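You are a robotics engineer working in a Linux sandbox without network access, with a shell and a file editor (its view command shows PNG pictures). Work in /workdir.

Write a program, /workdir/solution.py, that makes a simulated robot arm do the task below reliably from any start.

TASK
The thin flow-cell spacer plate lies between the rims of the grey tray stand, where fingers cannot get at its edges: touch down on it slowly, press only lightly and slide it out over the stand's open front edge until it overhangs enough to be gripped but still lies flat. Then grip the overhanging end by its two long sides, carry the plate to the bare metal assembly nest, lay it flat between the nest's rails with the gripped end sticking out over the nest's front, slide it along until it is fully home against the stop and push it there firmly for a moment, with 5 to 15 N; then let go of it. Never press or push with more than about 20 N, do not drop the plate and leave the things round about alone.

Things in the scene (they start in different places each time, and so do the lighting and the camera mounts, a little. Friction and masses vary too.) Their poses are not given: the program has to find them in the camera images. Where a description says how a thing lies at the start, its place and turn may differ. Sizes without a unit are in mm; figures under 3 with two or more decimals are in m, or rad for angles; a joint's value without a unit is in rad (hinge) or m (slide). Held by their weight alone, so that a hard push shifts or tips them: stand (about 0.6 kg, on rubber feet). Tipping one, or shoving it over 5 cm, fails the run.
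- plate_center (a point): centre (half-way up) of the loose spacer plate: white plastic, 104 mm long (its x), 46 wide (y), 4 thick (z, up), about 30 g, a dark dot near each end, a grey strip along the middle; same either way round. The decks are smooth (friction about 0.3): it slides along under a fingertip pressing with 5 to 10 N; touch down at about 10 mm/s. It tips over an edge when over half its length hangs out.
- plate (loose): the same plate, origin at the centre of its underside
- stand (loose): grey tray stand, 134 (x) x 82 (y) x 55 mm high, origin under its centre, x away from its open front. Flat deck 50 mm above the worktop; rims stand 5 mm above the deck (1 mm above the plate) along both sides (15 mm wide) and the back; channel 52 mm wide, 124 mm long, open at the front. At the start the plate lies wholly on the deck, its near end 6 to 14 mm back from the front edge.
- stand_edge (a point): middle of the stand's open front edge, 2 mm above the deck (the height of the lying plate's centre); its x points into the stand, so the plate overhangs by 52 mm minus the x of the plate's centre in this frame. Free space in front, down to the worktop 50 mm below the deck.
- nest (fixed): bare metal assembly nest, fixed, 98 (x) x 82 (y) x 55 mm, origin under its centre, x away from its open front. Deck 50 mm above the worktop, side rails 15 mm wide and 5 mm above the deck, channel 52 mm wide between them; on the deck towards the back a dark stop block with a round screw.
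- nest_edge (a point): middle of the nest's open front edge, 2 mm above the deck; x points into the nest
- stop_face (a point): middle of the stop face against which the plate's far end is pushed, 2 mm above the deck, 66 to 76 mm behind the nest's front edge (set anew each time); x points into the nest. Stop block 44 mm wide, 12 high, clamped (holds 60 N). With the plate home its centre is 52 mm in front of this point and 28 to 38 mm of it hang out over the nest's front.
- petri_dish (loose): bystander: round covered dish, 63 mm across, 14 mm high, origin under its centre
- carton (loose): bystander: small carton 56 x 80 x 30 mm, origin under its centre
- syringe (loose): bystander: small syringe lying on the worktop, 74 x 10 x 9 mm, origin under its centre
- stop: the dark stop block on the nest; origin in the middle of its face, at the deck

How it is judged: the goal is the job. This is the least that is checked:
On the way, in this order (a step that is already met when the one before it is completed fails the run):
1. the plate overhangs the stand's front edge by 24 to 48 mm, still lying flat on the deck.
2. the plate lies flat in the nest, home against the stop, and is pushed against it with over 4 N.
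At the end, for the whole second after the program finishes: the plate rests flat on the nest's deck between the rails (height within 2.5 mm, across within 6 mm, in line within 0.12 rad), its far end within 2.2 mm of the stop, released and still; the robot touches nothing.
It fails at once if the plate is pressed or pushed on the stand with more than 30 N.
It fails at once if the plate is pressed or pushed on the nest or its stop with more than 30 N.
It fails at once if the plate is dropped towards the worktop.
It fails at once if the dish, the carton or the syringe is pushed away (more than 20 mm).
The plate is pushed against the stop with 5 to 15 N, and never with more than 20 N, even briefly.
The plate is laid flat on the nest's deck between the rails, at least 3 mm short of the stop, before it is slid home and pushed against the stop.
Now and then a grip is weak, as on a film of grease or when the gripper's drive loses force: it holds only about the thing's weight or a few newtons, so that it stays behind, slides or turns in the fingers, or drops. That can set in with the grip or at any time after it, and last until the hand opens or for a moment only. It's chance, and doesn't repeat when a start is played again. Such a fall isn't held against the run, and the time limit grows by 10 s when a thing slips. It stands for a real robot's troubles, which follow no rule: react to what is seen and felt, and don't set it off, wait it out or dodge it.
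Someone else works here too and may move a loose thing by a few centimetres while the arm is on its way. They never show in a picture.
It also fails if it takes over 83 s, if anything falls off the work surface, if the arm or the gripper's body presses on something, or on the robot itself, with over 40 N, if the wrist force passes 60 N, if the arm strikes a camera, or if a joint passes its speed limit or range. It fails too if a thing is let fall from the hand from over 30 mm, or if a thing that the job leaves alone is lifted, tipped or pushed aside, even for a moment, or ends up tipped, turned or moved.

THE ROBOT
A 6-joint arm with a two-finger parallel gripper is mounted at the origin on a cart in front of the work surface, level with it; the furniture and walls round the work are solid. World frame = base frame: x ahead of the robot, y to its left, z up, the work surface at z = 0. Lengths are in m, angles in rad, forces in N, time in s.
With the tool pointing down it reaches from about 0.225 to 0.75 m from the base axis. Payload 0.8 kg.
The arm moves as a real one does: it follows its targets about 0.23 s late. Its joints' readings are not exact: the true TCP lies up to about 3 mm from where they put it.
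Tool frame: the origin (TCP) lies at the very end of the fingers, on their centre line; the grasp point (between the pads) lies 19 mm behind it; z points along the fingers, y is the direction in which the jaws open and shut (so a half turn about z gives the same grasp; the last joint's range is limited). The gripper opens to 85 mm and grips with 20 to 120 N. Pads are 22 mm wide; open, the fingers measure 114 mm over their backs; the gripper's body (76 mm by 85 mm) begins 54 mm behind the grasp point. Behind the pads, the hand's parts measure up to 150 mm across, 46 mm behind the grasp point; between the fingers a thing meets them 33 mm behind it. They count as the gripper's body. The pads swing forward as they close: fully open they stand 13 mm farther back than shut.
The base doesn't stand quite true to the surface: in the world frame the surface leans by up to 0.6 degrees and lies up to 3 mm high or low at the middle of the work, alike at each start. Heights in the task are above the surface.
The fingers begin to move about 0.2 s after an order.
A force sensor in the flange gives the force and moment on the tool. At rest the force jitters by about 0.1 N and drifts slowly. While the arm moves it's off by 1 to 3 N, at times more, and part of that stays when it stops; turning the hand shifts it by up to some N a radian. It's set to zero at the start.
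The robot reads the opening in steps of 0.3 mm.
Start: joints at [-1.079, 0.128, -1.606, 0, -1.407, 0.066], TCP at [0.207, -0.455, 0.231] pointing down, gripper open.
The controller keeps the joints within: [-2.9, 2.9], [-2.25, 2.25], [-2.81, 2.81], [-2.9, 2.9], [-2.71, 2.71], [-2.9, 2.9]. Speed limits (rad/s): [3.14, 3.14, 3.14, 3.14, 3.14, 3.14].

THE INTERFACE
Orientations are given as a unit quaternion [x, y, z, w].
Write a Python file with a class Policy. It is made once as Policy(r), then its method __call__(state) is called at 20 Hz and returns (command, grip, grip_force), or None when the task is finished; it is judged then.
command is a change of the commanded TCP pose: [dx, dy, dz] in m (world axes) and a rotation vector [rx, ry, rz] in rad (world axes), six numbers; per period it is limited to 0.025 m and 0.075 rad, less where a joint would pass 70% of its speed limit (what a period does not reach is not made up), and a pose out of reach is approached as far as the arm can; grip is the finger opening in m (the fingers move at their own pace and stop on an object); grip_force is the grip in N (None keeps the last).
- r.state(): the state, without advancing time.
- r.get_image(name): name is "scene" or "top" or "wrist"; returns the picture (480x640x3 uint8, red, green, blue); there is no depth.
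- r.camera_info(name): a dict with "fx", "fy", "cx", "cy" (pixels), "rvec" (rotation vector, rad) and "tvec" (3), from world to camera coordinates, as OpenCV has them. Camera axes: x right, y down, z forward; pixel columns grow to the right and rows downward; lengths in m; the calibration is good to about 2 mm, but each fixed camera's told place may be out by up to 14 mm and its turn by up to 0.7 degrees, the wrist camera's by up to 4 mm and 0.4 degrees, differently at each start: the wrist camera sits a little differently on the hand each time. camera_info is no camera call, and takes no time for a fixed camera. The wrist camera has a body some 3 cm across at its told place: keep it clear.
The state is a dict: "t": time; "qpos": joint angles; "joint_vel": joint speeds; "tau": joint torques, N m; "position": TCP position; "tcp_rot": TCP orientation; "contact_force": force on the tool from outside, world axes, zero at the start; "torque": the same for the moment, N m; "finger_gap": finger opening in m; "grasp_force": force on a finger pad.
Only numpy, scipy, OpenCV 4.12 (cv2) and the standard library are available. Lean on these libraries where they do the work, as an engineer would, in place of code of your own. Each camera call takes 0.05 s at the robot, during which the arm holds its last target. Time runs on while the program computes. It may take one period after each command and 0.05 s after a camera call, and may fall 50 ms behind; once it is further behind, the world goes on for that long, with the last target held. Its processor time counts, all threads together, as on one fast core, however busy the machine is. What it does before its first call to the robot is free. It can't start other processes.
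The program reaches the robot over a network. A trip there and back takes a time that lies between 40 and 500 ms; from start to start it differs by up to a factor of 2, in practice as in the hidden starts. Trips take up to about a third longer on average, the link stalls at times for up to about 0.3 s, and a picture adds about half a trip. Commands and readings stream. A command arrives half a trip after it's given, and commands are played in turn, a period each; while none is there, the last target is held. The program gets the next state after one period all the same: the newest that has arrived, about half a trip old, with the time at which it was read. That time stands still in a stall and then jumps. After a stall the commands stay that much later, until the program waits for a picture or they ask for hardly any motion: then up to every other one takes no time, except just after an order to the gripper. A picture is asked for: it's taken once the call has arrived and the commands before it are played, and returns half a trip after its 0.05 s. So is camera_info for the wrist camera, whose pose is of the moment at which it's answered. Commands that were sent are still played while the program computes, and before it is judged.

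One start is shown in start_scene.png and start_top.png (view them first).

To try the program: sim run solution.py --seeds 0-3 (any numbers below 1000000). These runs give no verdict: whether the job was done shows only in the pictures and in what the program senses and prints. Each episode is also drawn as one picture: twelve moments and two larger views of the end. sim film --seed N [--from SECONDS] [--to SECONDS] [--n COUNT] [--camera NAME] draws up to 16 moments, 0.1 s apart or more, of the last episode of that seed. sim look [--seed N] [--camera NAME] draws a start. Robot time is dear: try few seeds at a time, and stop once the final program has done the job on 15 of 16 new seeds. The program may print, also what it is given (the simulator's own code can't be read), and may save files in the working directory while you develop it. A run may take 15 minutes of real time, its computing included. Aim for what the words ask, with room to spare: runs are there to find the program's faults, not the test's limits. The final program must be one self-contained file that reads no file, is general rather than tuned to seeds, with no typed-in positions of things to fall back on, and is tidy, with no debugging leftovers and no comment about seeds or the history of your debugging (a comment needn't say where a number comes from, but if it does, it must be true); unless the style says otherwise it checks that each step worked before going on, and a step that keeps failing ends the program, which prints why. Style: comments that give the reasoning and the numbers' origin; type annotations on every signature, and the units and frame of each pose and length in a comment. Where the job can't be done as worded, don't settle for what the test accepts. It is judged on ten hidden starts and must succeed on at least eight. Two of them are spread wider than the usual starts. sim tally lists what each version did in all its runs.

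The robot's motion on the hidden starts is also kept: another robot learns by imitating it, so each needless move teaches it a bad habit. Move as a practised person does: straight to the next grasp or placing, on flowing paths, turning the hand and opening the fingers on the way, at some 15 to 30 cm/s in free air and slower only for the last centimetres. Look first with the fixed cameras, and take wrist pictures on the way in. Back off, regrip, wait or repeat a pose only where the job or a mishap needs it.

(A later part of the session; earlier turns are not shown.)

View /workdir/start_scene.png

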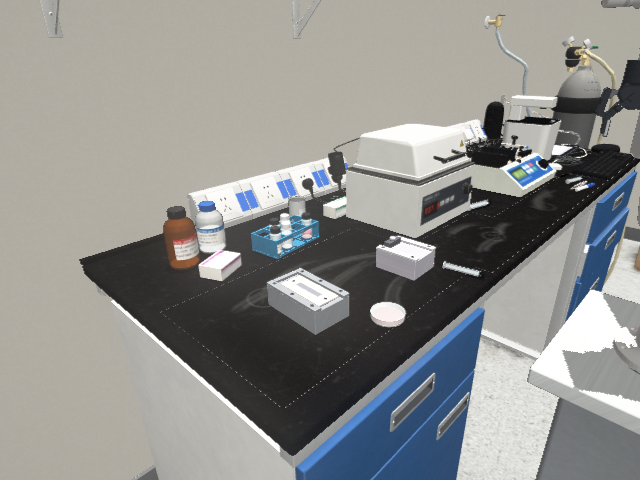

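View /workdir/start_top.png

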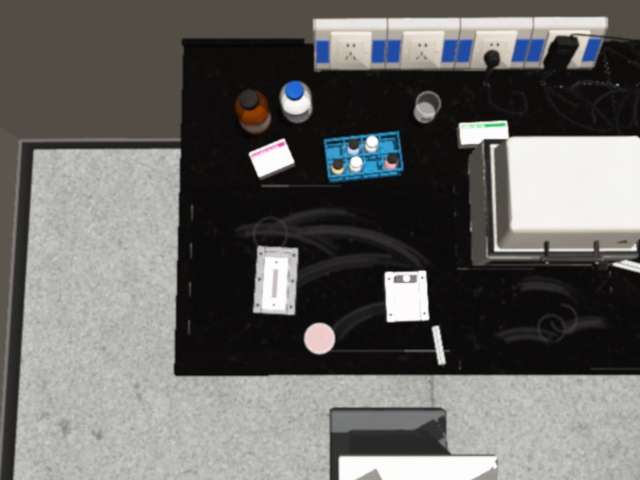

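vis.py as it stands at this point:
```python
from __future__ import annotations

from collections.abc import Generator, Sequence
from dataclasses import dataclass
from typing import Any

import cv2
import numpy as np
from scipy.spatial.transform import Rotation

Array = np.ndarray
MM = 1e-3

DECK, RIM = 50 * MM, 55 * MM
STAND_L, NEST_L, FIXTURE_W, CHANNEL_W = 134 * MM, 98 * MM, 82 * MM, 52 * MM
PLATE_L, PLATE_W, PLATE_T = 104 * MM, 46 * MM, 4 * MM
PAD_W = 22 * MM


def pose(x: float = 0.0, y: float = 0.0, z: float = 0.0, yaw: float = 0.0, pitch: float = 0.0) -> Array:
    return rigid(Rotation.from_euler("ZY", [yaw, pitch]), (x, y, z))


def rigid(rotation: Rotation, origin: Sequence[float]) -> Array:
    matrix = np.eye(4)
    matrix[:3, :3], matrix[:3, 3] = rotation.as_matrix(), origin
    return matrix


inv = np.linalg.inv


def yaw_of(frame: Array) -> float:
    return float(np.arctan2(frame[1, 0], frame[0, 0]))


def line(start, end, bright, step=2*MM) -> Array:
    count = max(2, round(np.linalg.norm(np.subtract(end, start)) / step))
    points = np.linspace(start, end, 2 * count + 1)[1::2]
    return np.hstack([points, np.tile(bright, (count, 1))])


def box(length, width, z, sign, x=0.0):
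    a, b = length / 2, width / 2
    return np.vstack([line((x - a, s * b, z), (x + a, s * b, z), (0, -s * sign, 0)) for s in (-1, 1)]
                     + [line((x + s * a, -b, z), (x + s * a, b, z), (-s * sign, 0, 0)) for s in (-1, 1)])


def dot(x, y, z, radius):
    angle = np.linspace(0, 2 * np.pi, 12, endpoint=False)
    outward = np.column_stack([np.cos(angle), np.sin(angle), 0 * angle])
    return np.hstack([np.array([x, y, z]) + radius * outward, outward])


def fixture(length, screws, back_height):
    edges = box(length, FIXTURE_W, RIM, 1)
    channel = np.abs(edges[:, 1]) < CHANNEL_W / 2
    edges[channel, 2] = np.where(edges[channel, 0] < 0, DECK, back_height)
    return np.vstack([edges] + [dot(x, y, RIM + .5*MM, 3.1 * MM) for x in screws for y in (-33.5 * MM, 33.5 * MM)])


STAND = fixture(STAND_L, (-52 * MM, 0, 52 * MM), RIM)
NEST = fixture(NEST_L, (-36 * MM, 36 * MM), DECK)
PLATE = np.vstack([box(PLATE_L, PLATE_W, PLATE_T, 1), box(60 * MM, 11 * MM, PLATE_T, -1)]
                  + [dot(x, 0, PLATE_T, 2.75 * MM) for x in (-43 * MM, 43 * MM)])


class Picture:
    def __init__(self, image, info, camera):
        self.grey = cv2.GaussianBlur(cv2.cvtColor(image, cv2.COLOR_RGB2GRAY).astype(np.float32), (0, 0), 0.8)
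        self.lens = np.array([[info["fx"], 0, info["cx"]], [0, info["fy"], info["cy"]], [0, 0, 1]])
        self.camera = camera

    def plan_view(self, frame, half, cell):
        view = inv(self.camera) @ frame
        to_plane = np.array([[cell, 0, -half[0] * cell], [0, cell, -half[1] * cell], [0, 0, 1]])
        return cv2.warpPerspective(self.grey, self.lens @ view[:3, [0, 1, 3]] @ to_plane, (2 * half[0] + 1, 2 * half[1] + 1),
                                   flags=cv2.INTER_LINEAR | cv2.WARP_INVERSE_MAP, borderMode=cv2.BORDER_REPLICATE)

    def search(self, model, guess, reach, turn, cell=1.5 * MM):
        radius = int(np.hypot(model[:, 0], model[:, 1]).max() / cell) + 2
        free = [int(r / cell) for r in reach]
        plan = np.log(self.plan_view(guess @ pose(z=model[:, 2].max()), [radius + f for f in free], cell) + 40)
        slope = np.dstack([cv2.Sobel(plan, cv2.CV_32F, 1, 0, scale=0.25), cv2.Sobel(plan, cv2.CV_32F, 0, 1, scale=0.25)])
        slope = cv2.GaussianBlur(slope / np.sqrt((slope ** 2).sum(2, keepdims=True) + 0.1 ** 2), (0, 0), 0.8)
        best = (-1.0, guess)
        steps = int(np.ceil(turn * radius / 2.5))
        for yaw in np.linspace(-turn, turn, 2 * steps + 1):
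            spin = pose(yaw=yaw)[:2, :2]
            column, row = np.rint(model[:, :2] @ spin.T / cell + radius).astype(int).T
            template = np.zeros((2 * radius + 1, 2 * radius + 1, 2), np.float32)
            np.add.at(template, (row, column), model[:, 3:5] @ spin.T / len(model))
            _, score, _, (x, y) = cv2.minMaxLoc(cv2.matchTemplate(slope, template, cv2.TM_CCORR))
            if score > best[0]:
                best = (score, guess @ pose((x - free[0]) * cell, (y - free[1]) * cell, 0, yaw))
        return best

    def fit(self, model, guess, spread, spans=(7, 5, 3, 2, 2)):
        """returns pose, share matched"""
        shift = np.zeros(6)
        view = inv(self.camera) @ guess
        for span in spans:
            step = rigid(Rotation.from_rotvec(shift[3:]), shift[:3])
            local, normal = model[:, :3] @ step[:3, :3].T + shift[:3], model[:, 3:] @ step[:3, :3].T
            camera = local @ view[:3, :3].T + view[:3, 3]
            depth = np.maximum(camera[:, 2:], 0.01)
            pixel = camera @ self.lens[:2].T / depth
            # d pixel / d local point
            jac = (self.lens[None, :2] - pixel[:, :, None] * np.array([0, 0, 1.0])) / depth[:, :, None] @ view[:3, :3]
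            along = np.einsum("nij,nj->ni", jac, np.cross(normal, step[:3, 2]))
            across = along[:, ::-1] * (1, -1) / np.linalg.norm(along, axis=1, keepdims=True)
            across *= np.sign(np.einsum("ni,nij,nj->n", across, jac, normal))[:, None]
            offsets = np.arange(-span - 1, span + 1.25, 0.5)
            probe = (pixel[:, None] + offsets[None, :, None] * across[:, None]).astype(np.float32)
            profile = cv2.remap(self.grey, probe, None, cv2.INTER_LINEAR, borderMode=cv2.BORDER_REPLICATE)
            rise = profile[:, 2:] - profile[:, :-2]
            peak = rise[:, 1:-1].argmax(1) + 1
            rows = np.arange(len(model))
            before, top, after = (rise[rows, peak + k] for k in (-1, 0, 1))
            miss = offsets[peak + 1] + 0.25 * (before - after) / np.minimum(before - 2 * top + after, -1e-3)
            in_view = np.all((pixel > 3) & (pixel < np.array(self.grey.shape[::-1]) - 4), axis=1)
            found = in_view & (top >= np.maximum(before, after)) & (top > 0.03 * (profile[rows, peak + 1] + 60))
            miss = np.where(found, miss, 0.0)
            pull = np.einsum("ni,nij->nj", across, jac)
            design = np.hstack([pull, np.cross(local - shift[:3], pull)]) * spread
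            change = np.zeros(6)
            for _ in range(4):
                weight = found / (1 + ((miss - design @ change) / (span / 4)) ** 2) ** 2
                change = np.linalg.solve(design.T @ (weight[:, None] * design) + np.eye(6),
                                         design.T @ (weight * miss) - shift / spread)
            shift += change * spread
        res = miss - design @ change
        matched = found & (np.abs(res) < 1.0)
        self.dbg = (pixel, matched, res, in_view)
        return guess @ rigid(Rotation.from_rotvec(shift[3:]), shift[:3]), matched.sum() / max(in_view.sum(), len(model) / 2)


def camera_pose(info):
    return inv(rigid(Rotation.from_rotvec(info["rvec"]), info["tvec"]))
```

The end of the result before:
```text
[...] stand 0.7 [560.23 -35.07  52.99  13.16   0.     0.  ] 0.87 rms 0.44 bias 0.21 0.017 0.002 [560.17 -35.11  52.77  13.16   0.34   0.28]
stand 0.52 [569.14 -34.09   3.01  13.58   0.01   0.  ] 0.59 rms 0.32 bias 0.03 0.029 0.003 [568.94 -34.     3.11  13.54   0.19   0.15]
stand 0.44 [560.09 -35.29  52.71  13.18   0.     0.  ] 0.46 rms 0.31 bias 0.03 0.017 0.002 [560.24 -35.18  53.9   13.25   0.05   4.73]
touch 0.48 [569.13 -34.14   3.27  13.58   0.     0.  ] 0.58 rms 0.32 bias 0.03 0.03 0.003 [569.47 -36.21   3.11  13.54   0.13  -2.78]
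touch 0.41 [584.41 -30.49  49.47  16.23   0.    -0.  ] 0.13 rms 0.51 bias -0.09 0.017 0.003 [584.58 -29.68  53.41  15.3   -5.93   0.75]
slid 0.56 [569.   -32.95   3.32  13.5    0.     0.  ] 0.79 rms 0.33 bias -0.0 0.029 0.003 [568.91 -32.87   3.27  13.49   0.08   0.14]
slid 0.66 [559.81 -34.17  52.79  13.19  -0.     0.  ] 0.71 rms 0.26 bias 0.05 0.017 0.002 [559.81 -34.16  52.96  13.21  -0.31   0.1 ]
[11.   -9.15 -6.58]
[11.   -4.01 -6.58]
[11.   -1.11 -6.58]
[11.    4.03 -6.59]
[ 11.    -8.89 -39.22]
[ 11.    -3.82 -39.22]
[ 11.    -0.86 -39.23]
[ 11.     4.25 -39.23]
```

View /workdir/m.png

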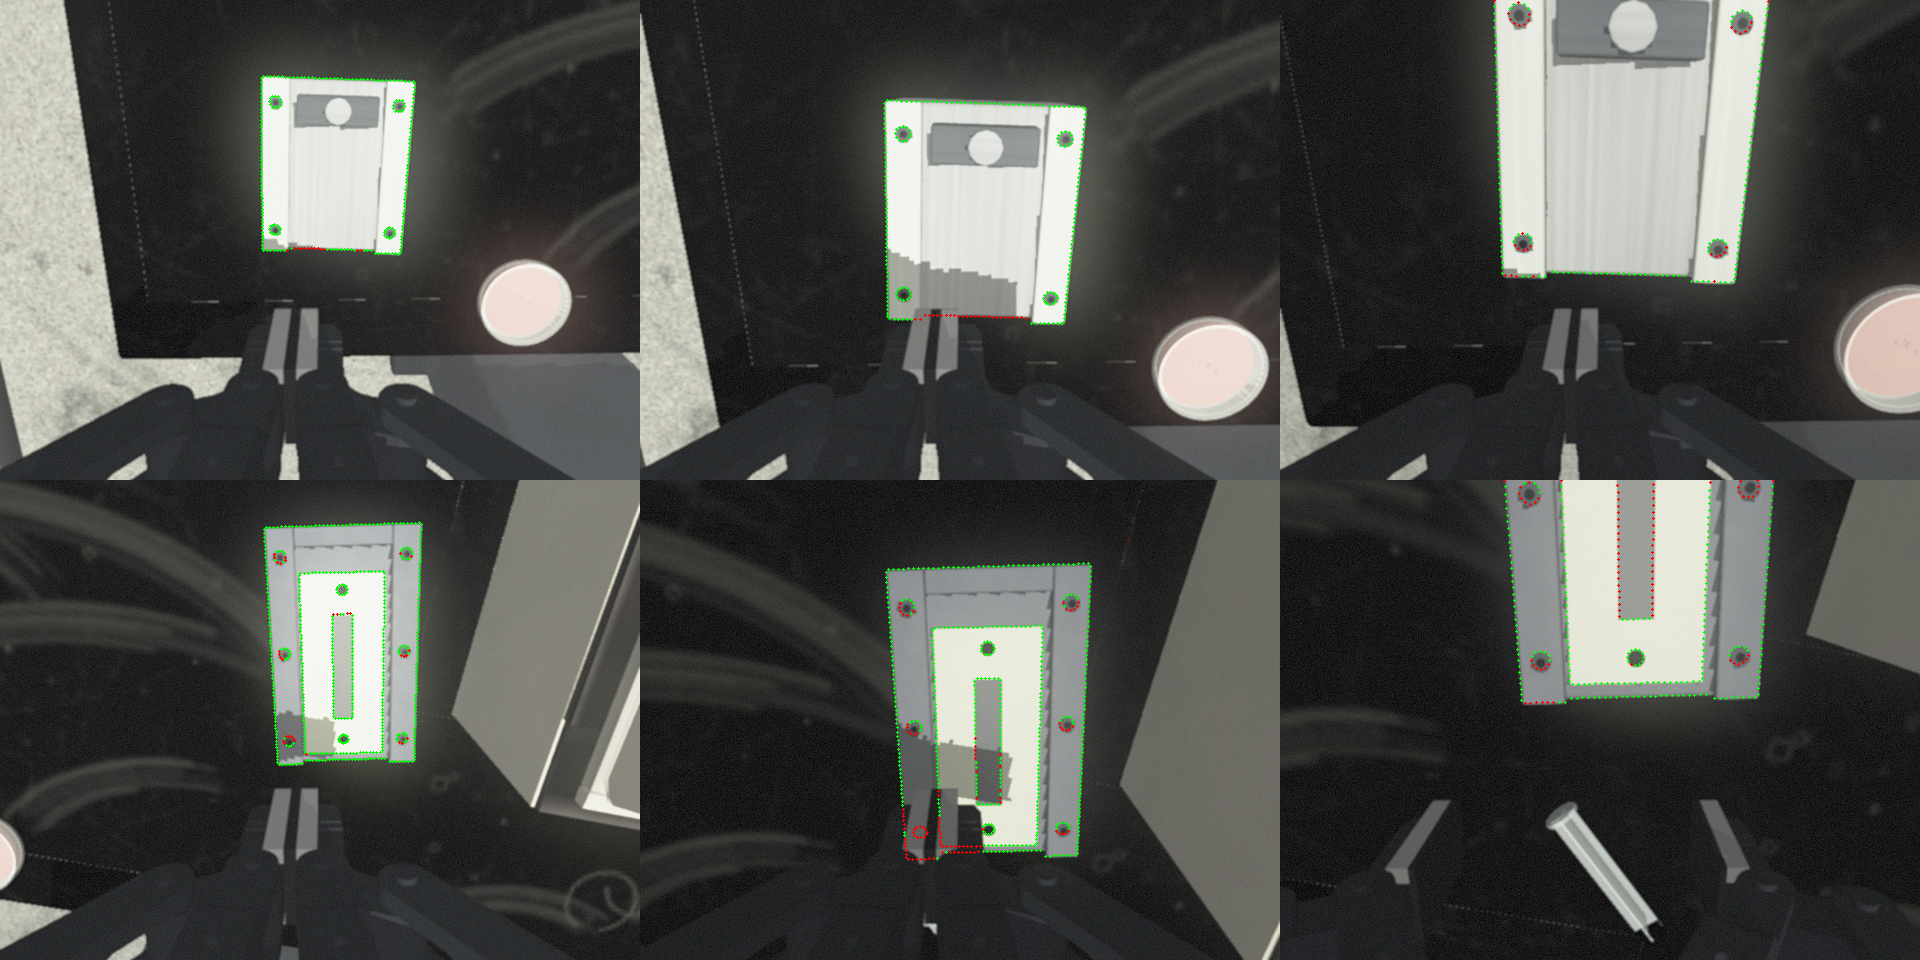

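```bash
cd /workdir; cat > head.py <<'E'
"""Slide the spacer plate out of its tray stand, carry it to the nest and push it home.

The top camera finds stand and nest roughly; wrist pictures on the way in fix them and the plate to
a fraction of a millimetre by fitting their edges; every contact is made by feel.

Units are m, rad, N and s. A pose is a 4x4 matrix, in the world frame unless its comment says
otherwise. The frames, all with z up:
  stand, nest  origin under the centre, x away from the open front
  plate        origin in the middle of the underside, x away from the end that is gripped
  hand         the tool frame turned half round its x: origin at the TCP, x towards the wrist camera
"""
from __future__ import annotations

from collections.abc import Generator, Sequence
from typing import Any

import cv2
import numpy as np
from numpy.linalg import inv, norm
from scipy.spatial.transform import Rotation

Array = np.ndarray
State = dict[str, Any]
Command = tuple[list[float], float, float]
Steps = Generator[Command, None, Any]  # a piece of motion: one command per control period

MM = 1e-3
PERIOD = 0.05  # s
UP = np.array([0.0, 0.0, 1.0])

# Sizes from the task description, m.
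DECK, RIM, STOP_TOP = 50 * MM, 55 * MM, 62 * MM  # heights above the worktop
STAND_L, NEST_L, FIXTURE_W, CHANNEL_W = 134 * MM, 98 * MM, 82 * MM, 52 * MM
PLATE_L, PLATE_W, PLATE_T = 104 * MM, 46 * MM, 4 * MM
STOP_RANGE = (66 * MM, 76 * MM)  # the stop's face, behind the nest's front edge
PAD_W = 22 * MM

# Lengths chosen for the job, m.
OVERHANG = 37 * MM  # about the middle of the 24 to 48 mm allowed
PRESS_AT = 12 * MM  # behind the plate's centre, so that the fingertips stay well over the deck
INSET = 10 * MM  # pads' centre from the plate's end: at least 7 mm between pads and nest when home
DEPTH = 11 * MM  # TCP below the gripped plate
OPENING = 66 * MM  # 10 mm of play on each side of the plate
CARRY = 80 * MM  # the carried plate above the worktop: plate and fingertips clear both fixtures
SHORT = 8 * MM  # the plate is laid this far short of the stop (at least 3 mm are asked)

# Forces, N: the middle of the ranges asked for, as the sensor may be off by 1 to 3 N.
PRESS, PUSH = 7.0, 10.0
GRIP_FORCE = 40.0  # holds the push with friction to spare

# Speeds, m/s.
TRAVEL, NEAR, SLIDE, TOUCH = 0.27, 0.12, 0.05, 0.009

TRIES = 4


class Mishap(Exception):
    """A step did not work, but may on another try."""


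class Failure(Exception):
    """The job cannot go on."""


# ---------------------------------------------------------------------------------------- geometry

def rigid(rotation: Rotation, origin: Sequence[float]) -> Array:
    """The pose with this orientation and origin (m)."""
    matrix = np.eye(4)
    matrix[:3, :3], matrix[:3, 3] = rotation.as_matrix(), origin
    return matrix


def pose(x: float = 0.0, y: float = 0.0, z: float = 0.0, yaw: float = 0.0, pitch: float = 0.0) -> Array:
    """A pose from m and rad; positive pitch dips the x axis."""
    return rigid(Rotation.from_euler("ZY", [yaw, pitch]), (x, y, z))


def yaw_of(frame: Array) -> float:
    """Heading of the frame's x axis about z, rad; read from its y axis, so any pitch is allowed."""
    return float(np.arctan2(-frame[0, 1], frame[1, 1]))


def tilt_of(frame: Array) -> float:
    """Angle between the frame's z axis and its parent's, rad."""
    return float(np.arccos(np.clip(frame[2, 2], -1, 1)))


def level(frame: Array) -> Array:
    """The frame with its tilt taken out."""
    return pose(*frame[:3, 3], yaw_of(frame))


def apart(a: Array, b: Array) -> float:
    """Distance between two poses' origins, m."""
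    return float(norm(a[:3, 3] - b[:3, 3]))


def capped(vector: Array, length: float) -> Array:
    """The vector, shortened to this length if it is longer."""
    return vector * min(1.0, length / max(norm(vector), 1e-12))


def hand_pose(state: State) -> Array:
    """The hand's pose as the joints report it."""
    return rigid(Rotation.from_quat(state["tcp_rot"]) * Rotation.from_rotvec([np.pi, 0, 0]), state["position"])


def camera_pose(info: dict[str, Any]) -> Array:
    """A camera's told pose."""
    return inv(rigid(Rotation.from_rotvec(info["rvec"]), info["tvec"]))


def overhang(plate: Array, stand: Array) -> float:
    """How far the plate sticks out over the stand's front edge, m."""
    return float((PLATE_L - STAND_L) / 2 - (inv(stand) @ plate)[0, 3])


def reach_in(plate: Array, nest: Array) -> float:
    """How far the plate's far end is behind the nest's front edge, m."""
    return float((PLATE_L + NEST_L) / 2 + (inv(nest) @ plate)[0, 3])


def lies_in(plate: Array, fixture: Array) -> bool:
    """Whether the plate lies flat in the fixture's channel (a side up on a rim tilts it by 0.1 rad)."""
    seat = inv(fixture) @ plate
    return bool(abs(seat[0, 3]) < STAND_L / 2 and abs(seat[1, 3]) < 4.5 * MM
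                and abs(seat[2, 3] - DECK) < 2.2 * MM and tilt_of(seat) < 0.08 and abs(yaw_of(seat)) < 0.12)


# ------------------------------------------------------------------------------------------ vision
# A model is a set of points on a thing's visible edges, one per row: the place (m) and the direction
# towards the edge's brighter side, both in the thing's frame.

def line(start: Sequence[float], end: Sequence[float], bright: Sequence[float]) -> Array:
    """A straight edge, with a point every 2 mm."""
    count = round(norm(np.subtract(end, start)) / (2 * MM))
    return np.hstack([np.linspace(start, end, 2 * count + 1)[1::2], np.tile(bright, (count, 1))])


def box(length: float, width: float, z: float, inside: int) -> Array:
    """A centred rectangle at height z (m), brighter (inside = 1) or darker (-1) than its ground."""
    a, b = length / 2, width / 2
    return np.vstack([line((-a, s * b, z), (a, s * b, z), (0, -s * inside, 0)) for s in (-1, 1)]
                     + [line((s * a, -b, z), (s * a, b, z), (-s * inside, 0, 0)) for s in (-1, 1)])


def dot(x: float, y: float, z: float, radius: float) -> Array:
    """A dark round mark (m)."""
    angle = np.linspace(0, 2 * np.pi, 12, endpoint=False)
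    outward = np.column_stack([np.cos(angle), np.sin(angle), np.zeros_like(angle)])
    return np.hstack([np.array([x, y, z]) + radius * outward, outward])


def fixture_model(length: float, back_height: float, screws: Sequence[float]) -> Array:
    """Outline from above, lower where the channel is open, and the pairs of screws in the rims (m)."""
    edges = box(length, FIXTURE_W, RIM, 1)
    channel = np.abs(edges[:, 1]) < CHANNEL_W / 2
    edges[channel, 2] = np.where(edges[channel, 0] < 0, DECK, back_height)
    return np.vstack([edges] + [dot(x, s * 33.5 * MM, RIM + 0.5 * MM, 3.1 * MM) for x in screws for s in (-1, 1)])


# The sizes of screws, strip, dots, stop block and fingertips were measured in wrist pictures.
STAND = fixture_model(STAND_L, RIM, (-52 * MM, 0.0, 52 * MM))
NEST = fixture_model(NEST_L, DECK, (-36 * MM, 36 * MM))
PLATE = np.vstack([box(PLATE_L, PLATE_W, PLATE_T, 1), box(60 * MM, 12 * MM, PLATE_T, -1)]
                  + [dot(s * 43 * MM, 0.0, PLATE_T, 2.75 * MM) for s in (-1, 1)])
STOP_L = 16 * MM
STOP = box(STOP_L, 44 * MM, STOP_TOP, -1)
# The shut fingertips' two grey flanks. Their frame, given in the hand's, has x up the fingers.
TIPS_FRAME = pose(x=PAD_W / 2, pitch=-np.pi / 2)
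TIPS = np.vstack([line((0, s * y, 0), (28 * MM, s * y, 0), (0, s * side, 0))
                  for s in (-1, 1) for y, side in ((1.45 * MM, 1), (6.6 * MM, -1))]
                 + [line((0, s * 2 * MM, 0), (0, s * 6 * MM, 0), (1, 0, 0)) for s in (-1, 1) for _ in range(3)])

# How far a fit may stray from its first guess: along x, y, z (m) and about x, y, z (rad).
IN_PLANE = np.array([0.01, 0.01, 1e-5, 1e-5, 1e-5, 0.1])
LEVEL = np.array([0.01, 0.01, 0.01, 1e-3, 1e-3, 0.1])
FREE = np.array([0.01, 0.01, 0.01, 0.02, 0.1, 0.1])
SEEN = 0.45  # share of a model's points that must lie on edges; a wrong fit gets 0.1 to 0.3


class Picture:
    """A grey picture and the pose of the camera that took it."""

    def __init__(self, image: Array, info: dict[str, Any], camera: Array) -> None:
        self.grey = cv2.GaussianBlur(cv2.cvtColor(image, cv2.COLOR_RGB2GRAY).astype(np.float32), (0, 0), 0.8)
        self.lens = np.array([[info["fx"], 0, info["cx"]], [0, info["fy"], info["cy"]], [0, 0, 1]])
        self.camera = camera

    def search(self, model: Array, guess: Array, reach: Sequence[float], turn: float, cell: float) -> Array:
        """The model's best pose in the guess's own plane, within +-reach (x, y; m) and +-turn (rad).

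        The picture is redrawn in that plane with pixels of size cell (m) and its edge directions
        are matched. Edge strength is levelled off, so lighting and shadows count for little.
        """
        radius = int(np.hypot(model[:, 0], model[:, 1]).max() / cell) + 2
        free = np.array([int(r / cell) for r in reach])
        half = radius + free
        view = inv(self.camera) @ guess @ pose(-half[0] * cell, -half[1] * cell, model[:, 2].max())
        plan = cv2.warpPerspective(self.grey, self.lens @ view[:3, [0, 1, 3]] * (cell, cell, 1),
                                   tuple(2 * half + 1), flags=cv2.INTER_LINEAR | cv2.WARP_INVERSE_MAP,
                                   borderMode=cv2.BORDER_REPLICATE)
        plan = np.log(plan + 40)  # the offset keeps the black worktop's noise small
        slope = np.dstack([cv2.Sobel(plan, cv2.CV_32F, *order, scale=0.25) for order in ((1, 0), (0, 1))])
        slope = cv2.GaussianBlur(slope / np.hypot(norm(slope, axis=2, keepdims=True), 0.1), (0, 0), 0.8)
        best_score, best = -np.inf, guess
        for yaw in np.linspace(-turn, turn, 2 * int(np.ceil(turn * radius / 2.5)) + 1):  # corners move 2.5 cells
            spin = pose(yaw=yaw)[:2, :2]
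            column, row = np.rint(model[:, :2] @ spin.T / cell + radius).astype(int).T
            template = np.zeros((2 * radius + 1, 2 * radius + 1, 2), np.float32)
            np.add.at(template, (row, column), model[:, 3:5] @ spin.T)
            _, score, _, place = cv2.minMaxLoc(cv2.matchTemplate(slope, template, cv2.TM_CCORR))
            if score > best_score:
                best_score, best = score, guess @ pose(*(place - free) * cell, yaw=yaw)
        return best

    def edges_near(self, pixel: Array, across: Array, span: int) -> tuple[Array, Array]:
        """Distance (px) from each pixel to the steepest rise along its direction, and if there is one."""
        offsets = np.arange(-span - 1, span + 1.25, 0.5)
        probe = (pixel[:, None] + offsets[None, :, None] * across[:, None]).astype(np.float32)
        profile = cv2.remap(self.grey, probe, None, cv2.INTER_LINEAR, borderMode=cv2.BORDER_REPLICATE)
        rise = profile[:, 2:] - profile[:, :-2]
        rows, peak = np.arange(len(pixel)), rise[:, 1:-1].argmax(axis=1) + 1
        before, top, after = (rise[rows, peak + k] for k in (-1, 0, 1))
        found = (top >= np.maximum(before, after)) & (top > 0.03 * (profile[rows, peak + 1] + 60))
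        vertex = 0.25 * (before - after) / np.minimum(before - 2 * top + after, -1e-3)  # of a parabola
        return np.where(found, offsets[peak + 1] + vertex, 0.0), found

    def fit(self, model: Array, guess: Array, spread: Array,
            spans: Sequence[int] = (7, 5, 3, 2, 2)) -> tuple[Array, float]:
        """Pull the model onto the picture's edges, looking ever less far (spans, px) for them.

        Returns its pose and the share of its points in view that end within a pixel of an edge.
        Points that are hidden or caught by a shadow lose their weight.
        """
        view = inv(self.camera) @ guess
        shift = np.zeros(6)  # translation (m) and rotation vector (rad) in the guess's frame
        for span in spans:
            spin = Rotation.from_rotvec(shift[3:]).as_matrix()
            arm, bright = model[:, :3] @ spin.T, model[:, 3:] @ spin.T
            seen = (arm + shift[:3]) @ view[:3, :3].T + view[:3, 3]
            depth = np.maximum(seen[:, 2:], 0.01)
            pixel = seen @ self.lens[:2].T / depth
            jacobian = (self.lens[:2] - pixel[:, :, None] * UP) / depth[:, :, None] @ view[:3, :3]
            along = np.einsum("nij,nj->ni", jacobian, np.cross(bright, spin[:, 2]))
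            across = along[:, ::-1] * (1, -1) / norm(along, axis=1, keepdims=True)
            across *= np.sign(np.einsum("ni,nij,nj->n", across, jacobian, bright))[:, None]
            miss, found = self.edges_near(pixel, across, span)
            in_view = np.all((pixel > 3) & (pixel < np.array(self.grey.shape[::-1]) - 4), axis=1)
            found &= in_view
            pull = np.einsum("ni,nij->nj", across, jacobian)
            design = np.hstack([pull, np.cross(arm, pull)]) * spread
            change = np.zeros(6)
            for _ in range(4):
                weight = found / (1 + ((miss - design @ change) / (span / 4)) ** 2) ** 2
                change = np.linalg.solve(design.T @ (weight[:, None] * design) + np.eye(6),
                                         design.T @ (weight * miss) - shift / spread)
            shift += change * spread
        matched = found & (np.abs(miss - design @ change) < 1.0)
        share = matched.sum() / max(in_view.sum(), len(model) / 3)
        return guess @ rigid(Rotation.from_rotvec(shift[3:]), shift[:3]), float(share)

    def locate(self, model: Array, guess: Array, spread: Array, reach: float, turn: float) -> Array | None:
        """The model's pose within reach (m) and turn (rad) of the guess, or None if it is not seen."""
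        searched = self.search(model, guess, (reach, reach), turn, 1.5 * MM)
        found, share = max((self.fit(model, start, spread) for start in (guess, searched)), key=lambda fit: fit[1])
        return found if share > SEEN else None


E
cat > tail.py <<'E'
# ------------------------------------------------------------------------------------------ motion

class Arm:
    """The commanded pose, the readings so far, and the basic moves."""

    def __init__(self, state: State) -> None:
        self.readings = [state]
        self.target = hand_pose(state)
        self.velocity = np.zeros(3)  # of the target, m/s
        self.spin = np.zeros(3)  # of the target, rad/s
        self.opening = float(state["finger_gap"])  # ordered, m

    def read(self, state: State) -> None:
        if state["t"] > self.readings[-1]["t"]:  # a stalled link repeats the last state
            self.readings.append(state)

    @property
    def hand(self) -> Array:
        return hand_pose(self.readings[-1])

    @property
    def gap(self) -> float:
        return float(self.readings[-1]["finger_gap"])

    def force(self, count: int = 1) -> Array:
        """Median of the last readings of the force on the tool, N in world axes."""
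        return np.median([state["contact_force"] for state in self.readings[-count:]], axis=0)

    def lead(self, direction: Array) -> float:
        """How far the target is ahead of the hand along a unit vector, m."""
        return float((self.target - self.hand)[:3, 3] @ direction)

    def step(self, move: Sequence[float] = (0, 0, 0), turn: Sequence[float] = (0, 0, 0)) -> Command:
        """The command that shifts (m) and turns (rad) the target, in world axes."""
        self.velocity, self.spin = np.divide(move, PERIOD), np.divide(turn, PERIOD)
        self.target = rigid(Rotation.from_rotvec(turn) * Rotation.from_matrix(self.target[:3, :3]),
                            self.target[:3, 3] + move)
        return [*move, *turn], self.opening, GRIP_FORCE

    def towards(self, goal: Array, speed: float) -> Command:
        """One period's motion to a hand pose, at up to speed (m/s), bending smoothly out of the last."""
        way = (goal - self.target)[:3, 3]
        turn = Rotation.from_matrix(goal[:3, :3] @ self.target[:3, :3].T).as_rotvec()
        velocity = capped(way / PERIOD, min(speed, np.sqrt(2 * 0.5 * norm(way))))  # brakes at 0.5 m/s^2
        spin = capped(turn / PERIOD, min(0.9, np.sqrt(2 * 2.0 * norm(turn))))  # and at 2 rad/s^2
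        return self.step((self.velocity + capped(velocity - self.velocity, 1.2 * PERIOD)) * PERIOD,
                         (self.spin + capped(spin - self.spin, 5.0 * PERIOD)) * PERIOD)

    def glide(self, goal: Array, speed: float, blend: float = 0.0) -> Steps:
        """Take the target to the goal, or to within blend (m) of it so that the next move rounds the corner."""
        while apart(self.target, goal) > blend + 1e-5 or (not blend and not np.allclose(self.target, goal, atol=1e-4)):
            yield self.towards(goal, speed)

    def arrive(self, goal: Array, speed: float, within: float) -> Steps:
        """Head for the goal until the lagging hand itself is within this distance (m) of it."""
        deadline = self.readings[-1]["t"] + 3.0 + 1.5 * apart(self.target, goal) / speed
        while apart(self.hand, goal) > within:
            if norm(self.force() - self.force(12)) > 12.0:  # several times the sensor's error in motion
                raise Mishap("ran into something")
            if self.readings[-1]["t"] > deadline:
                raise Mishap("the hand does not get to its goal")
            yield self.towards(goal, speed)

    def fingers(self, opening: float) -> Steps:
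        """Order an opening (m) and wait until the fingers have moved and come to rest, or for 2 s."""
        self.opening, before = opening, self.gap
        for _ in range(round(2.0 / PERIOD)):
            yield self.step()
            gaps = [state["finger_gap"] for state in self.readings[-3:]]
            if abs(self.gap - opening) < 2 * MM or (abs(self.gap - before) > 2 * MM and np.ptp(gaps) < 0.7 * MM):
                return

    def touch_down(self, speed: float, threshold: float, clear: float, lowest: float) -> Steps:
        """Sink at speed (m/s) until the force rises by threshold (N); return the free reading (N, world).

        The sensor's offset is followed down to the TCP height clear (m), above which nothing is
        expected; lowest (m) is where the search ends. The target never leads the hand by more than
        it does in free air, which bounds the force however late the readings come.
        """
        free = self.force(6)
        while (self.force() - free)[2] < threshold:
            if self.hand[2, 3] > clear:
                free = self.force(8)
            if self.hand[2, 3] < lowest:
                raise Mishap("felt nothing where the surface should be")
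            room = 1.2 * MM + 0.32 * speed - self.lead(-UP)  # the measured sag (m) and lag (s)
            yield self.step(-UP * np.clip(room, 0.0, speed * PERIOD))
        return free


# --------------------------------------------------------------------------------------------- job

class Policy:
    """Runs the job as one sequence of steps, a command per call."""

    def __init__(self, r: Any) -> None:
        self.robot = r
        self.arm = Arm(r.state())
        self.wrist = r.camera_info("wrist")
        self.mount = inv(self.arm.hand) @ camera_pose(self.wrist)  # the camera in the hand's frame
        self.picture_time = np.inf  # the quickest wrist picture so far, s
        self.stand = self.nest = self.plate = np.eye(4)  # as last seen
        self.held = np.eye(4)  # the gripped plate in the hand's frame
        self.stop = float(np.mean(STOP_RANGE))  # the stop's face behind the nest's front edge, m
        self.steps = self.run()

    def __call__(self, state: State) -> Command | None:
        self.arm.read(state)
        return next(self.steps, None)

    def run(self) -> Steps:
        try:
            self.survey()
            yield from self.approach_stand()
            yield from self.slide_out()
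            yield from self.grip()
            yield from self.carry()
            yield from self.lay()
            yield from self.push_home()
            yield from self.let_go()
            print("The plate is home.")
        except (Failure, Mishap) as failure:
            print(f"Stopped: {failure}.")

    # Seeing

    def top_picture(self) -> Picture:
        info = self.robot.camera_info("top")
        return Picture(self.robot.get_image("top"), info, camera_pose(info))

    def look(self) -> Picture:
        """A wrist picture, posed where the moving hand was when it was taken."""
        image = self.robot.get_image("wrist")
        asked = self.arm.readings[-1]["t"]
        self.arm.read(self.robot.state())
        recent = self.arm.readings[-3:]
        times = np.array([state["t"] for state in recent]) - recent[-1]["t"]
        # A picture costs 0.05 s and one and a half trips; the new reading is half a trip younger.
        self.picture_time = min(self.picture_time, max(recent[-1]["t"] - asked, 0.05))
        age = (self.picture_time - 0.05) / 3 + AGE
        hand = self.arm.hand
        course = np.polyfit(times, [state["position"] for state in recent], 2)
        hand[:3, 3] = np.polyval(course, -age)
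        return Picture(image, self.wrist, hand @ self.mount)

    def survey(self) -> None:
        """Find stand, nest and stop with the top camera, whose pose errors leave up to 3 cm."""
        top = self.top_picture()
        found = []
        for name, model in (("stand", STAND), ("nest", NEST)):
            # The part of the worktop within reach; the open fronts face the robot, give or take.
            rough = top.search(model, pose(0.52, 0.1), (0.26, 0.48), 0.8, 3 * MM)
            fitted, share = top.fit(model, rough, IN_PLANE, (3, 2, 2))
            if share < SEEN:
                raise Failure(f"the top camera does not show the {name}")
            found.append(fitted)
        self.stand, self.nest = found
        block = self.nest @ pose(x=self.stop + (STOP_L - NEST_L) / 2)
        block, _ = top.fit(STOP, block, IN_PLANE, (3, 2, 2))
        self.stop = float(np.clip((inv(self.nest) @ block)[0, 3] + (NEST_L - STOP_L) / 2, *STOP_RANGE))

    def align_camera(self, picture: Picture) -> None:
        """Correct the wrist camera's told place, up to 4 mm out, across its line of sight to the shut fingertips."""
        hand = picture.camera @ inv(self.mount)
        spread = np.array([0.01, 0.01, 1e-5, 1e-5, 1e-5, 1e-5])
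        rough = picture.search(TIPS, hand @ TIPS_FRAME, (12 * MM, 6 * MM), 0.0, 0.5 * MM)
        tips, share = picture.fit(TIPS, rough, spread, (4, 3, 2, 2))
        if share > SEEN:
            error = (inv(hand) @ tips - TIPS_FRAME)[:3, 3]
            sight = self.sight()
            self.mount[:3, 3] -= error - (error @ sight) * sight
            picture.camera = hand @ self.mount

    def sight(self) -> Array:
        """Unit vector from the wrist camera to the fingertips, in the hand's frame."""
        way = (TIPS_FRAME - self.mount)[:3, 3]
        return way / norm(way)

    def see_stand(self, picture: Picture) -> None:
        """Update the stand, which may have been moved by some cm, and the plate on it."""
        stand = picture.locate(STAND, self.stand, LEVEL, 60 * MM, 0.25)
        if stand is None:
            raise Mishap("the wrist camera does not show the stand")
        plate = picture.locate(PLATE, level(stand @ inv(self.stand) @ self.plate), LEVEL, 15 * MM, 0.06)
        if plate is None:
            raise Mishap("the wrist camera does not show the plate on the stand")
        self.stand, self.plate = level(stand), plate

    def see_held(self, picture: Picture) -> None:
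        """Check that the plate is still where it was in the fingers."""
        hand = picture.camera @ inv(self.mount)
        plate, share = picture.fit(PLATE, hand @ self.held, FREE)
        held = inv(hand) @ plate
        if share < SEEN or apart(held, self.held) > 3 * MM:
            raise Mishap("the plate slipped in the fingers")
        self.held = held

    # Steps

    def approach_stand(self) -> Steps:
        """Swing in from the stand's front, shutting the fingers, and look on the way down."""
        self.arm.opening = 0.0
        self.plate = self.stand @ pose(x=(PLATE_L - STAND_L) / 2 + 10 * MM, z=DECK)
        yield from self.arm.glide(self.stand @ pose(x=-0.11, z=0.18), TRAVEL, blend=0.08)
        yield from self.arm.arrive(self.stand @ pose(x=-0.02, z=0.115), TRAVEL, within=0.05)
        picture = self.look()
        self.align_camera(picture)
        rough = self.stand
        self.see_stand(picture)
        self.nest = pose(*(self.stand - rough)[:3, 3]) @ self.nest  # the top camera errs alike for both

    def slide_out(self) -> Steps:
        """Press on the plate with the shut fingertips and draw it over the front edge."""
        arm = self.arm
        for _ in range(TRIES):
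            # 11 mm up the fingertips clear the rims even with the camera's remaining error in height.
            hover = level(self.plate) @ pose(x=PRESS_AT, z=PLATE_T + 11 * MM)
            yield from arm.arrive(hover, NEAR, within=9 * MM)
            picture = self.look()
            picture.grey = picture.grey[:TIPROW]
            self.see_stand(picture)
            spot = level(self.plate) @ pose(x=PRESS_AT, z=PLATE_T)
            if norm((spot - hover)[:2, 3]) < 8 * MM:
                break
        else:
            raise Mishap("the stand does not keep still")
        yield from arm.glide(spot @ pose(z=6 * MM), NEAR)
        free = yield from arm.touch_down(TOUCH, 2.0, spot[2, 3] + 4 * MM, spot[2, 3] - 7 * MM)

        # The touch shows the camera's error along its line of sight, the part the fingertips could not.
        sight = self.sight()
        error = sight * (arm.hand[2, 3] - spot[2, 3]) / sight[2]  # m, in the hand's frame
        self.mount[:3, 3] += error
        correction = pose(*arm.hand[:3, :3] @ error)
        self.stand, self.nest, self.plate = (correction @ frame for frame in (self.stand, self.nest, self.plate))

        yield arm.step(UP * (arm.lead(-UP) - 2.0 * MM))  # this lead presses with about 7 N
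        outward = -self.stand[:3, 0]
        way = OVERHANG - overhang(self.plate, self.stand)
        start = arm.hand[:3, 3]
        goal = pose(*outward * (way + 1.5 * MM)) @ arm.target  # the drag holds the arm back a little
        for _ in range(4):
            yield arm.step()
        for _ in range(round(4.0 / PERIOD)):
            if abs(way - (arm.hand[:3, 3] - start) @ outward) < 3 * MM:
                break
            excess = (arm.force(3) - free)[2] - PRESS
            goal[2, 3] = arm.target[2, 3] + np.clip(excess, -4, 10) * 0.3 * MM * PERIOD
            move = capped((goal - arm.target)[:3, 3] * (1, 1, 0), min(SLIDE, norm(arm.velocity[:2]) + 0.01) * PERIOD)
            yield arm.step(move + UP * (goal - arm.target)[2, 3])
        self.plate = pose(*outward * way) @ self.plate

        # Up, back past the plate's end while the fingers open, and a look before going down.
        yield from arm.glide(pose(z=25 * MM) @ arm.target, NEAR, blend=15 * MM)
        arm.opening = OPENING
        yield from arm.arrive(level(self.plate) @ pose(x=INSET - PLATE_L / 2, z=22 * MM), NEAR, within=6 * MM)
        self.see_stand(self.look())
        if not 30 * MM < overhang(self.plate, self.stand) < 45 * MM:
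            raise Mishap("the overhang is wrong")

    def grip(self) -> Steps:
        arm = self.arm
        grasp = level(self.plate) @ pose(x=INSET - PLATE_L / 2, z=-DEPTH)
        yield from arm.arrive(grasp, NEAR, within=12 * MM)
        yield from arm.glide(grasp, NEAR)
        yield from arm.fingers(0.0)
        if abs(arm.gap - PLATE_W) > 3 * MM:
            raise Mishap("the fingers did not close on the plate's sides")
        self.held = inv(arm.hand) @ self.plate

    def carry(self) -> Steps:
        arm = self.arm
        lifted = pose(z=self.stand[2, 3] + CARRY - self.plate[2, 3]) @ arm.target
        yield from arm.arrive(lifted, NEAR, within=22 * MM)
        self.see_held(self.look())
        yield from arm.glide(self.over_nest(CARRY), TRAVEL, blend=60 * MM)
        self.see_held(self.look())
        yield from arm.arrive(self.over_nest(RIM + 10 * MM), TRAVEL, within=6 * MM)
        picture = self.look()
        self.see_held(picture)
        nest = picture.locate(NEST, self.nest, LEVEL, 25 * MM, 0.08)
        if nest is None:
            raise Mishap("the wrist camera does not show the nest")
        self.nest = level(nest)

    def over_nest(self, height: float) -> Array:
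        return self.nest @ pose(x=self.stop - SHORT - (NEST_L + PLATE_L) / 2, z=height) @ inv(self.held)

    def lay(self) -> Steps:
        arm = self.arm
        laid = self.over_nest(DECK)
        yield from arm.arrive(self.over_nest(RIM + 2 * MM), NEAR, within=5 * MM)
        yield from arm.glide(self.over_nest(DECK + 2 * MM), 0.03)
        self.free = yield from arm.touch_down(0.005, 1.5, laid[2, 3] + 2 * MM, laid[2, 3] - 4 * MM)
        if arm.hand[2, 3] > laid[2, 3] + 2.5 * MM:
            raise Mishap("the plate came down on a rail")
        yield arm.step(UP * (arm.lead(-UP) - 1.0 * MM))
        for _ in range(4):
            yield arm.step()

    def push_home(self) -> Steps:
        arm = self.arm
        inward = self.nest[:3, 0]
        firm = 0
        for _ in range(round(8.0 / PERIOD)):
            felt = arm.force(2) - self.free
            push = -felt @ inward
            beyond = reach_in(arm.hand @ self.held, self.nest) - self.stop
            if beyond > 4.5 * MM:
                raise Mishap("the plate slid in the fingers")
            firm = firm + 1 if push > PUSH - 2 else 0
            if firm * PERIOD >= 0.5:
                break
            move = inward * np.clip((PUSH - push) * 0.8 * MM, -0.02, 0.02) + UP * np.clip(felt[2] - 1, -1, 6) * 0.3 * MM
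            yield arm.step(move * PERIOD)
        else:
            raise Mishap("the push did not build up")
        if beyond < -3.5 * MM:
            raise Mishap("the plate jammed short of the stop")
        self.plate = arm.hand @ self.held
        for _ in range(5):
            yield arm.step(-inward * (arm.lead(inward) - 0.7 * MM) / 2)

    def let_go(self) -> Steps:
        arm = self.arm
        yield from arm.fingers(OPENING)
        away = pose(z=70 * MM) @ arm.target
        yield from arm.arrive(away, 0.18, within=30 * MM)
        picture = self.look()
        plate = picture.locate(PLATE, self.plate, LEVEL, 15 * MM, 0.06)
        nest = picture.locate(NEST, self.nest, LEVEL, 10 * MM, 0.06)
        if plate is None or nest is None:
            raise Mishap("cannot see")
        print('final', lies_in(plate, nest), reach_in(plate, nest), reach_in(self.plate, self.nest), self.stop)
        yield from arm.glide(away, 0.18)
AGE=0.025
TIPROW=290
E
cat > dev.py <<'E'

import pickle, os, time
np.set_printoptions(precision=2,suppress=True,linewidth=170)
def _d(T): return np.r_[T[:3,3]*1e3,Rotation.from_matrix(T[:3,:3]).as_euler('ZYX',degrees=True)]
_names={id(STAND):'stand',id(NEST):'nest',id(PLATE):'plate',id(STOP):'stop',id(TIPS):'tips'}
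_fit=Picture.fit
FITS=[]
def fit(s,m,*a,**k):
    o=_fit(s,m,*a,**k); FITS.append((len(PICS),_names.get(id(m)),_d(o[0]),o[1])); return o
Picture.fit=fit
PICS=[]
class Rob:
    def __init__(s,r): s.r=r
    def state(s): return s.r.state()
    def camera_info(s,n): return s.r.camera_info(n)
    def get_image(s,n):
        s.im=s.r.get_image(n); return s.im
_P=Policy
class Policy(_P):
    def __init__(s,r):
        s.log=[]; super().__init__(Rob(r))
    def phase(s):
        g=s.steps; n=[]
        while g is not None and hasattr(g,'gi_code'): n.append(g.gi_code.co_name); g=g.gi_yieldfrom
        return '/'.join(n[1:])
    def look(s,*a,**k):
        p=super().look(*a,**k); PICS.append(dict(im=s.robot.im,info=s.wrist,cam=p.camera.copy(),mount=s.mount.copy(),rd=s.arm.readings[-4:])); return p
    def top_picture(s):
        p=super().top_picture(); PICS.append(dict(im=s.robot.im,info=s.robot.camera_info('top'),cam=p.camera.copy(),mount=s.mount.copy(),rd=s.arm.readings[-4:])); return p
    def __call__(s,st):
        c=super().__call__(st)
        c=s.meddle(c,st) if c is not None else c
        s.log.append(dict(st,target=s.arm.target.copy(),phase=s.phase(),held=s.held.copy(),nest=s.nest.copy(),stop=s.stop,mount=s.mount.copy()))
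        if len(s.log)==1: s.fn=f'd/r{len(os.listdir("d")):03d}_{int(time.time()*1e3)%100000}.pkl'
        if c is None:
            print(s.fn); pickle.dump((s.log,PICS,FITS),open(s.fn,'wb'))
        return c
    def meddle(s,c,st): return c
E
cat > show.py <<'E'
import sys,pickle,numpy as np,cv2,glob
np.set_printoptions(precision=2,suppress=True,linewidth=190)
f=glob.glob(f'd/{sys.argv[1]}*')[0]; log,pics,fits=pickle.load(open(f,'rb'))
last=None
if len(sys.argv)==2:
    for l in log:
        if l['phase']!=last: print(round(l['t'],2),l['phase'],end='; '); last=l['phase']
    print('\nmount',1e3*(log[-1]['mount']-log[0]['mount'])[:3,3],'stop',log[-1]['stop'])
    for n,m,d,q in fits: print(n,round(pics[n-1]['rd'][-1]['t'],2),m,d,round(q,2))
    I=[p['im'][...,::-1] for p in pics]; I+=[I[0]*0]*(-len(I)%4)
    cv2.imwrite('m.png',cv2.resize(np.vstack([np.hstack(I[k:k+4]) for k in range(0,len(I),4)]),None,fx=.75,fy=.75,interpolation=cv2.INTER_AREA))
else:
    a,b=map(float,sys.argv[2:4])
    for l in log:
        if a<=l['t']<=b:
            Rm=l['target'][:3,:3]
            print(f"{l['t']:.2f}",1e3*Rm.T@l['position'],1e3*Rm.T@(l['target'][:3,3]-l['position']),Rm.T@l['contact_force'],Rm.T@l['torque'],f"{1e3*l['finger_gap']:.1f} {l['grasp_force']:.1f}",l['phase'])
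E
cat > mk.sh <<'E'
cat head.py tail.py > solution.py; cat solution.py dev.py > run_dev.py
E
sh mk.sh; sim run run_dev.py --seeds 1
```

```text
seed 1: ran (18.59 s, 0.33 s of it while the program computed)
  peaks (forces smoothed over 0.04 s; joint_speed as a share of its limit): {'wrist_N': 13.13, 'joint_speed': 0.33}
  printed:
    final True 0.07366366736095173 0.07404636231057518 0.072224803305768
    The plate is home.
    d/r002_67884.pkl
seed 1 drawn, picture: /workdir/pics/film_3_1.png
1 run
```

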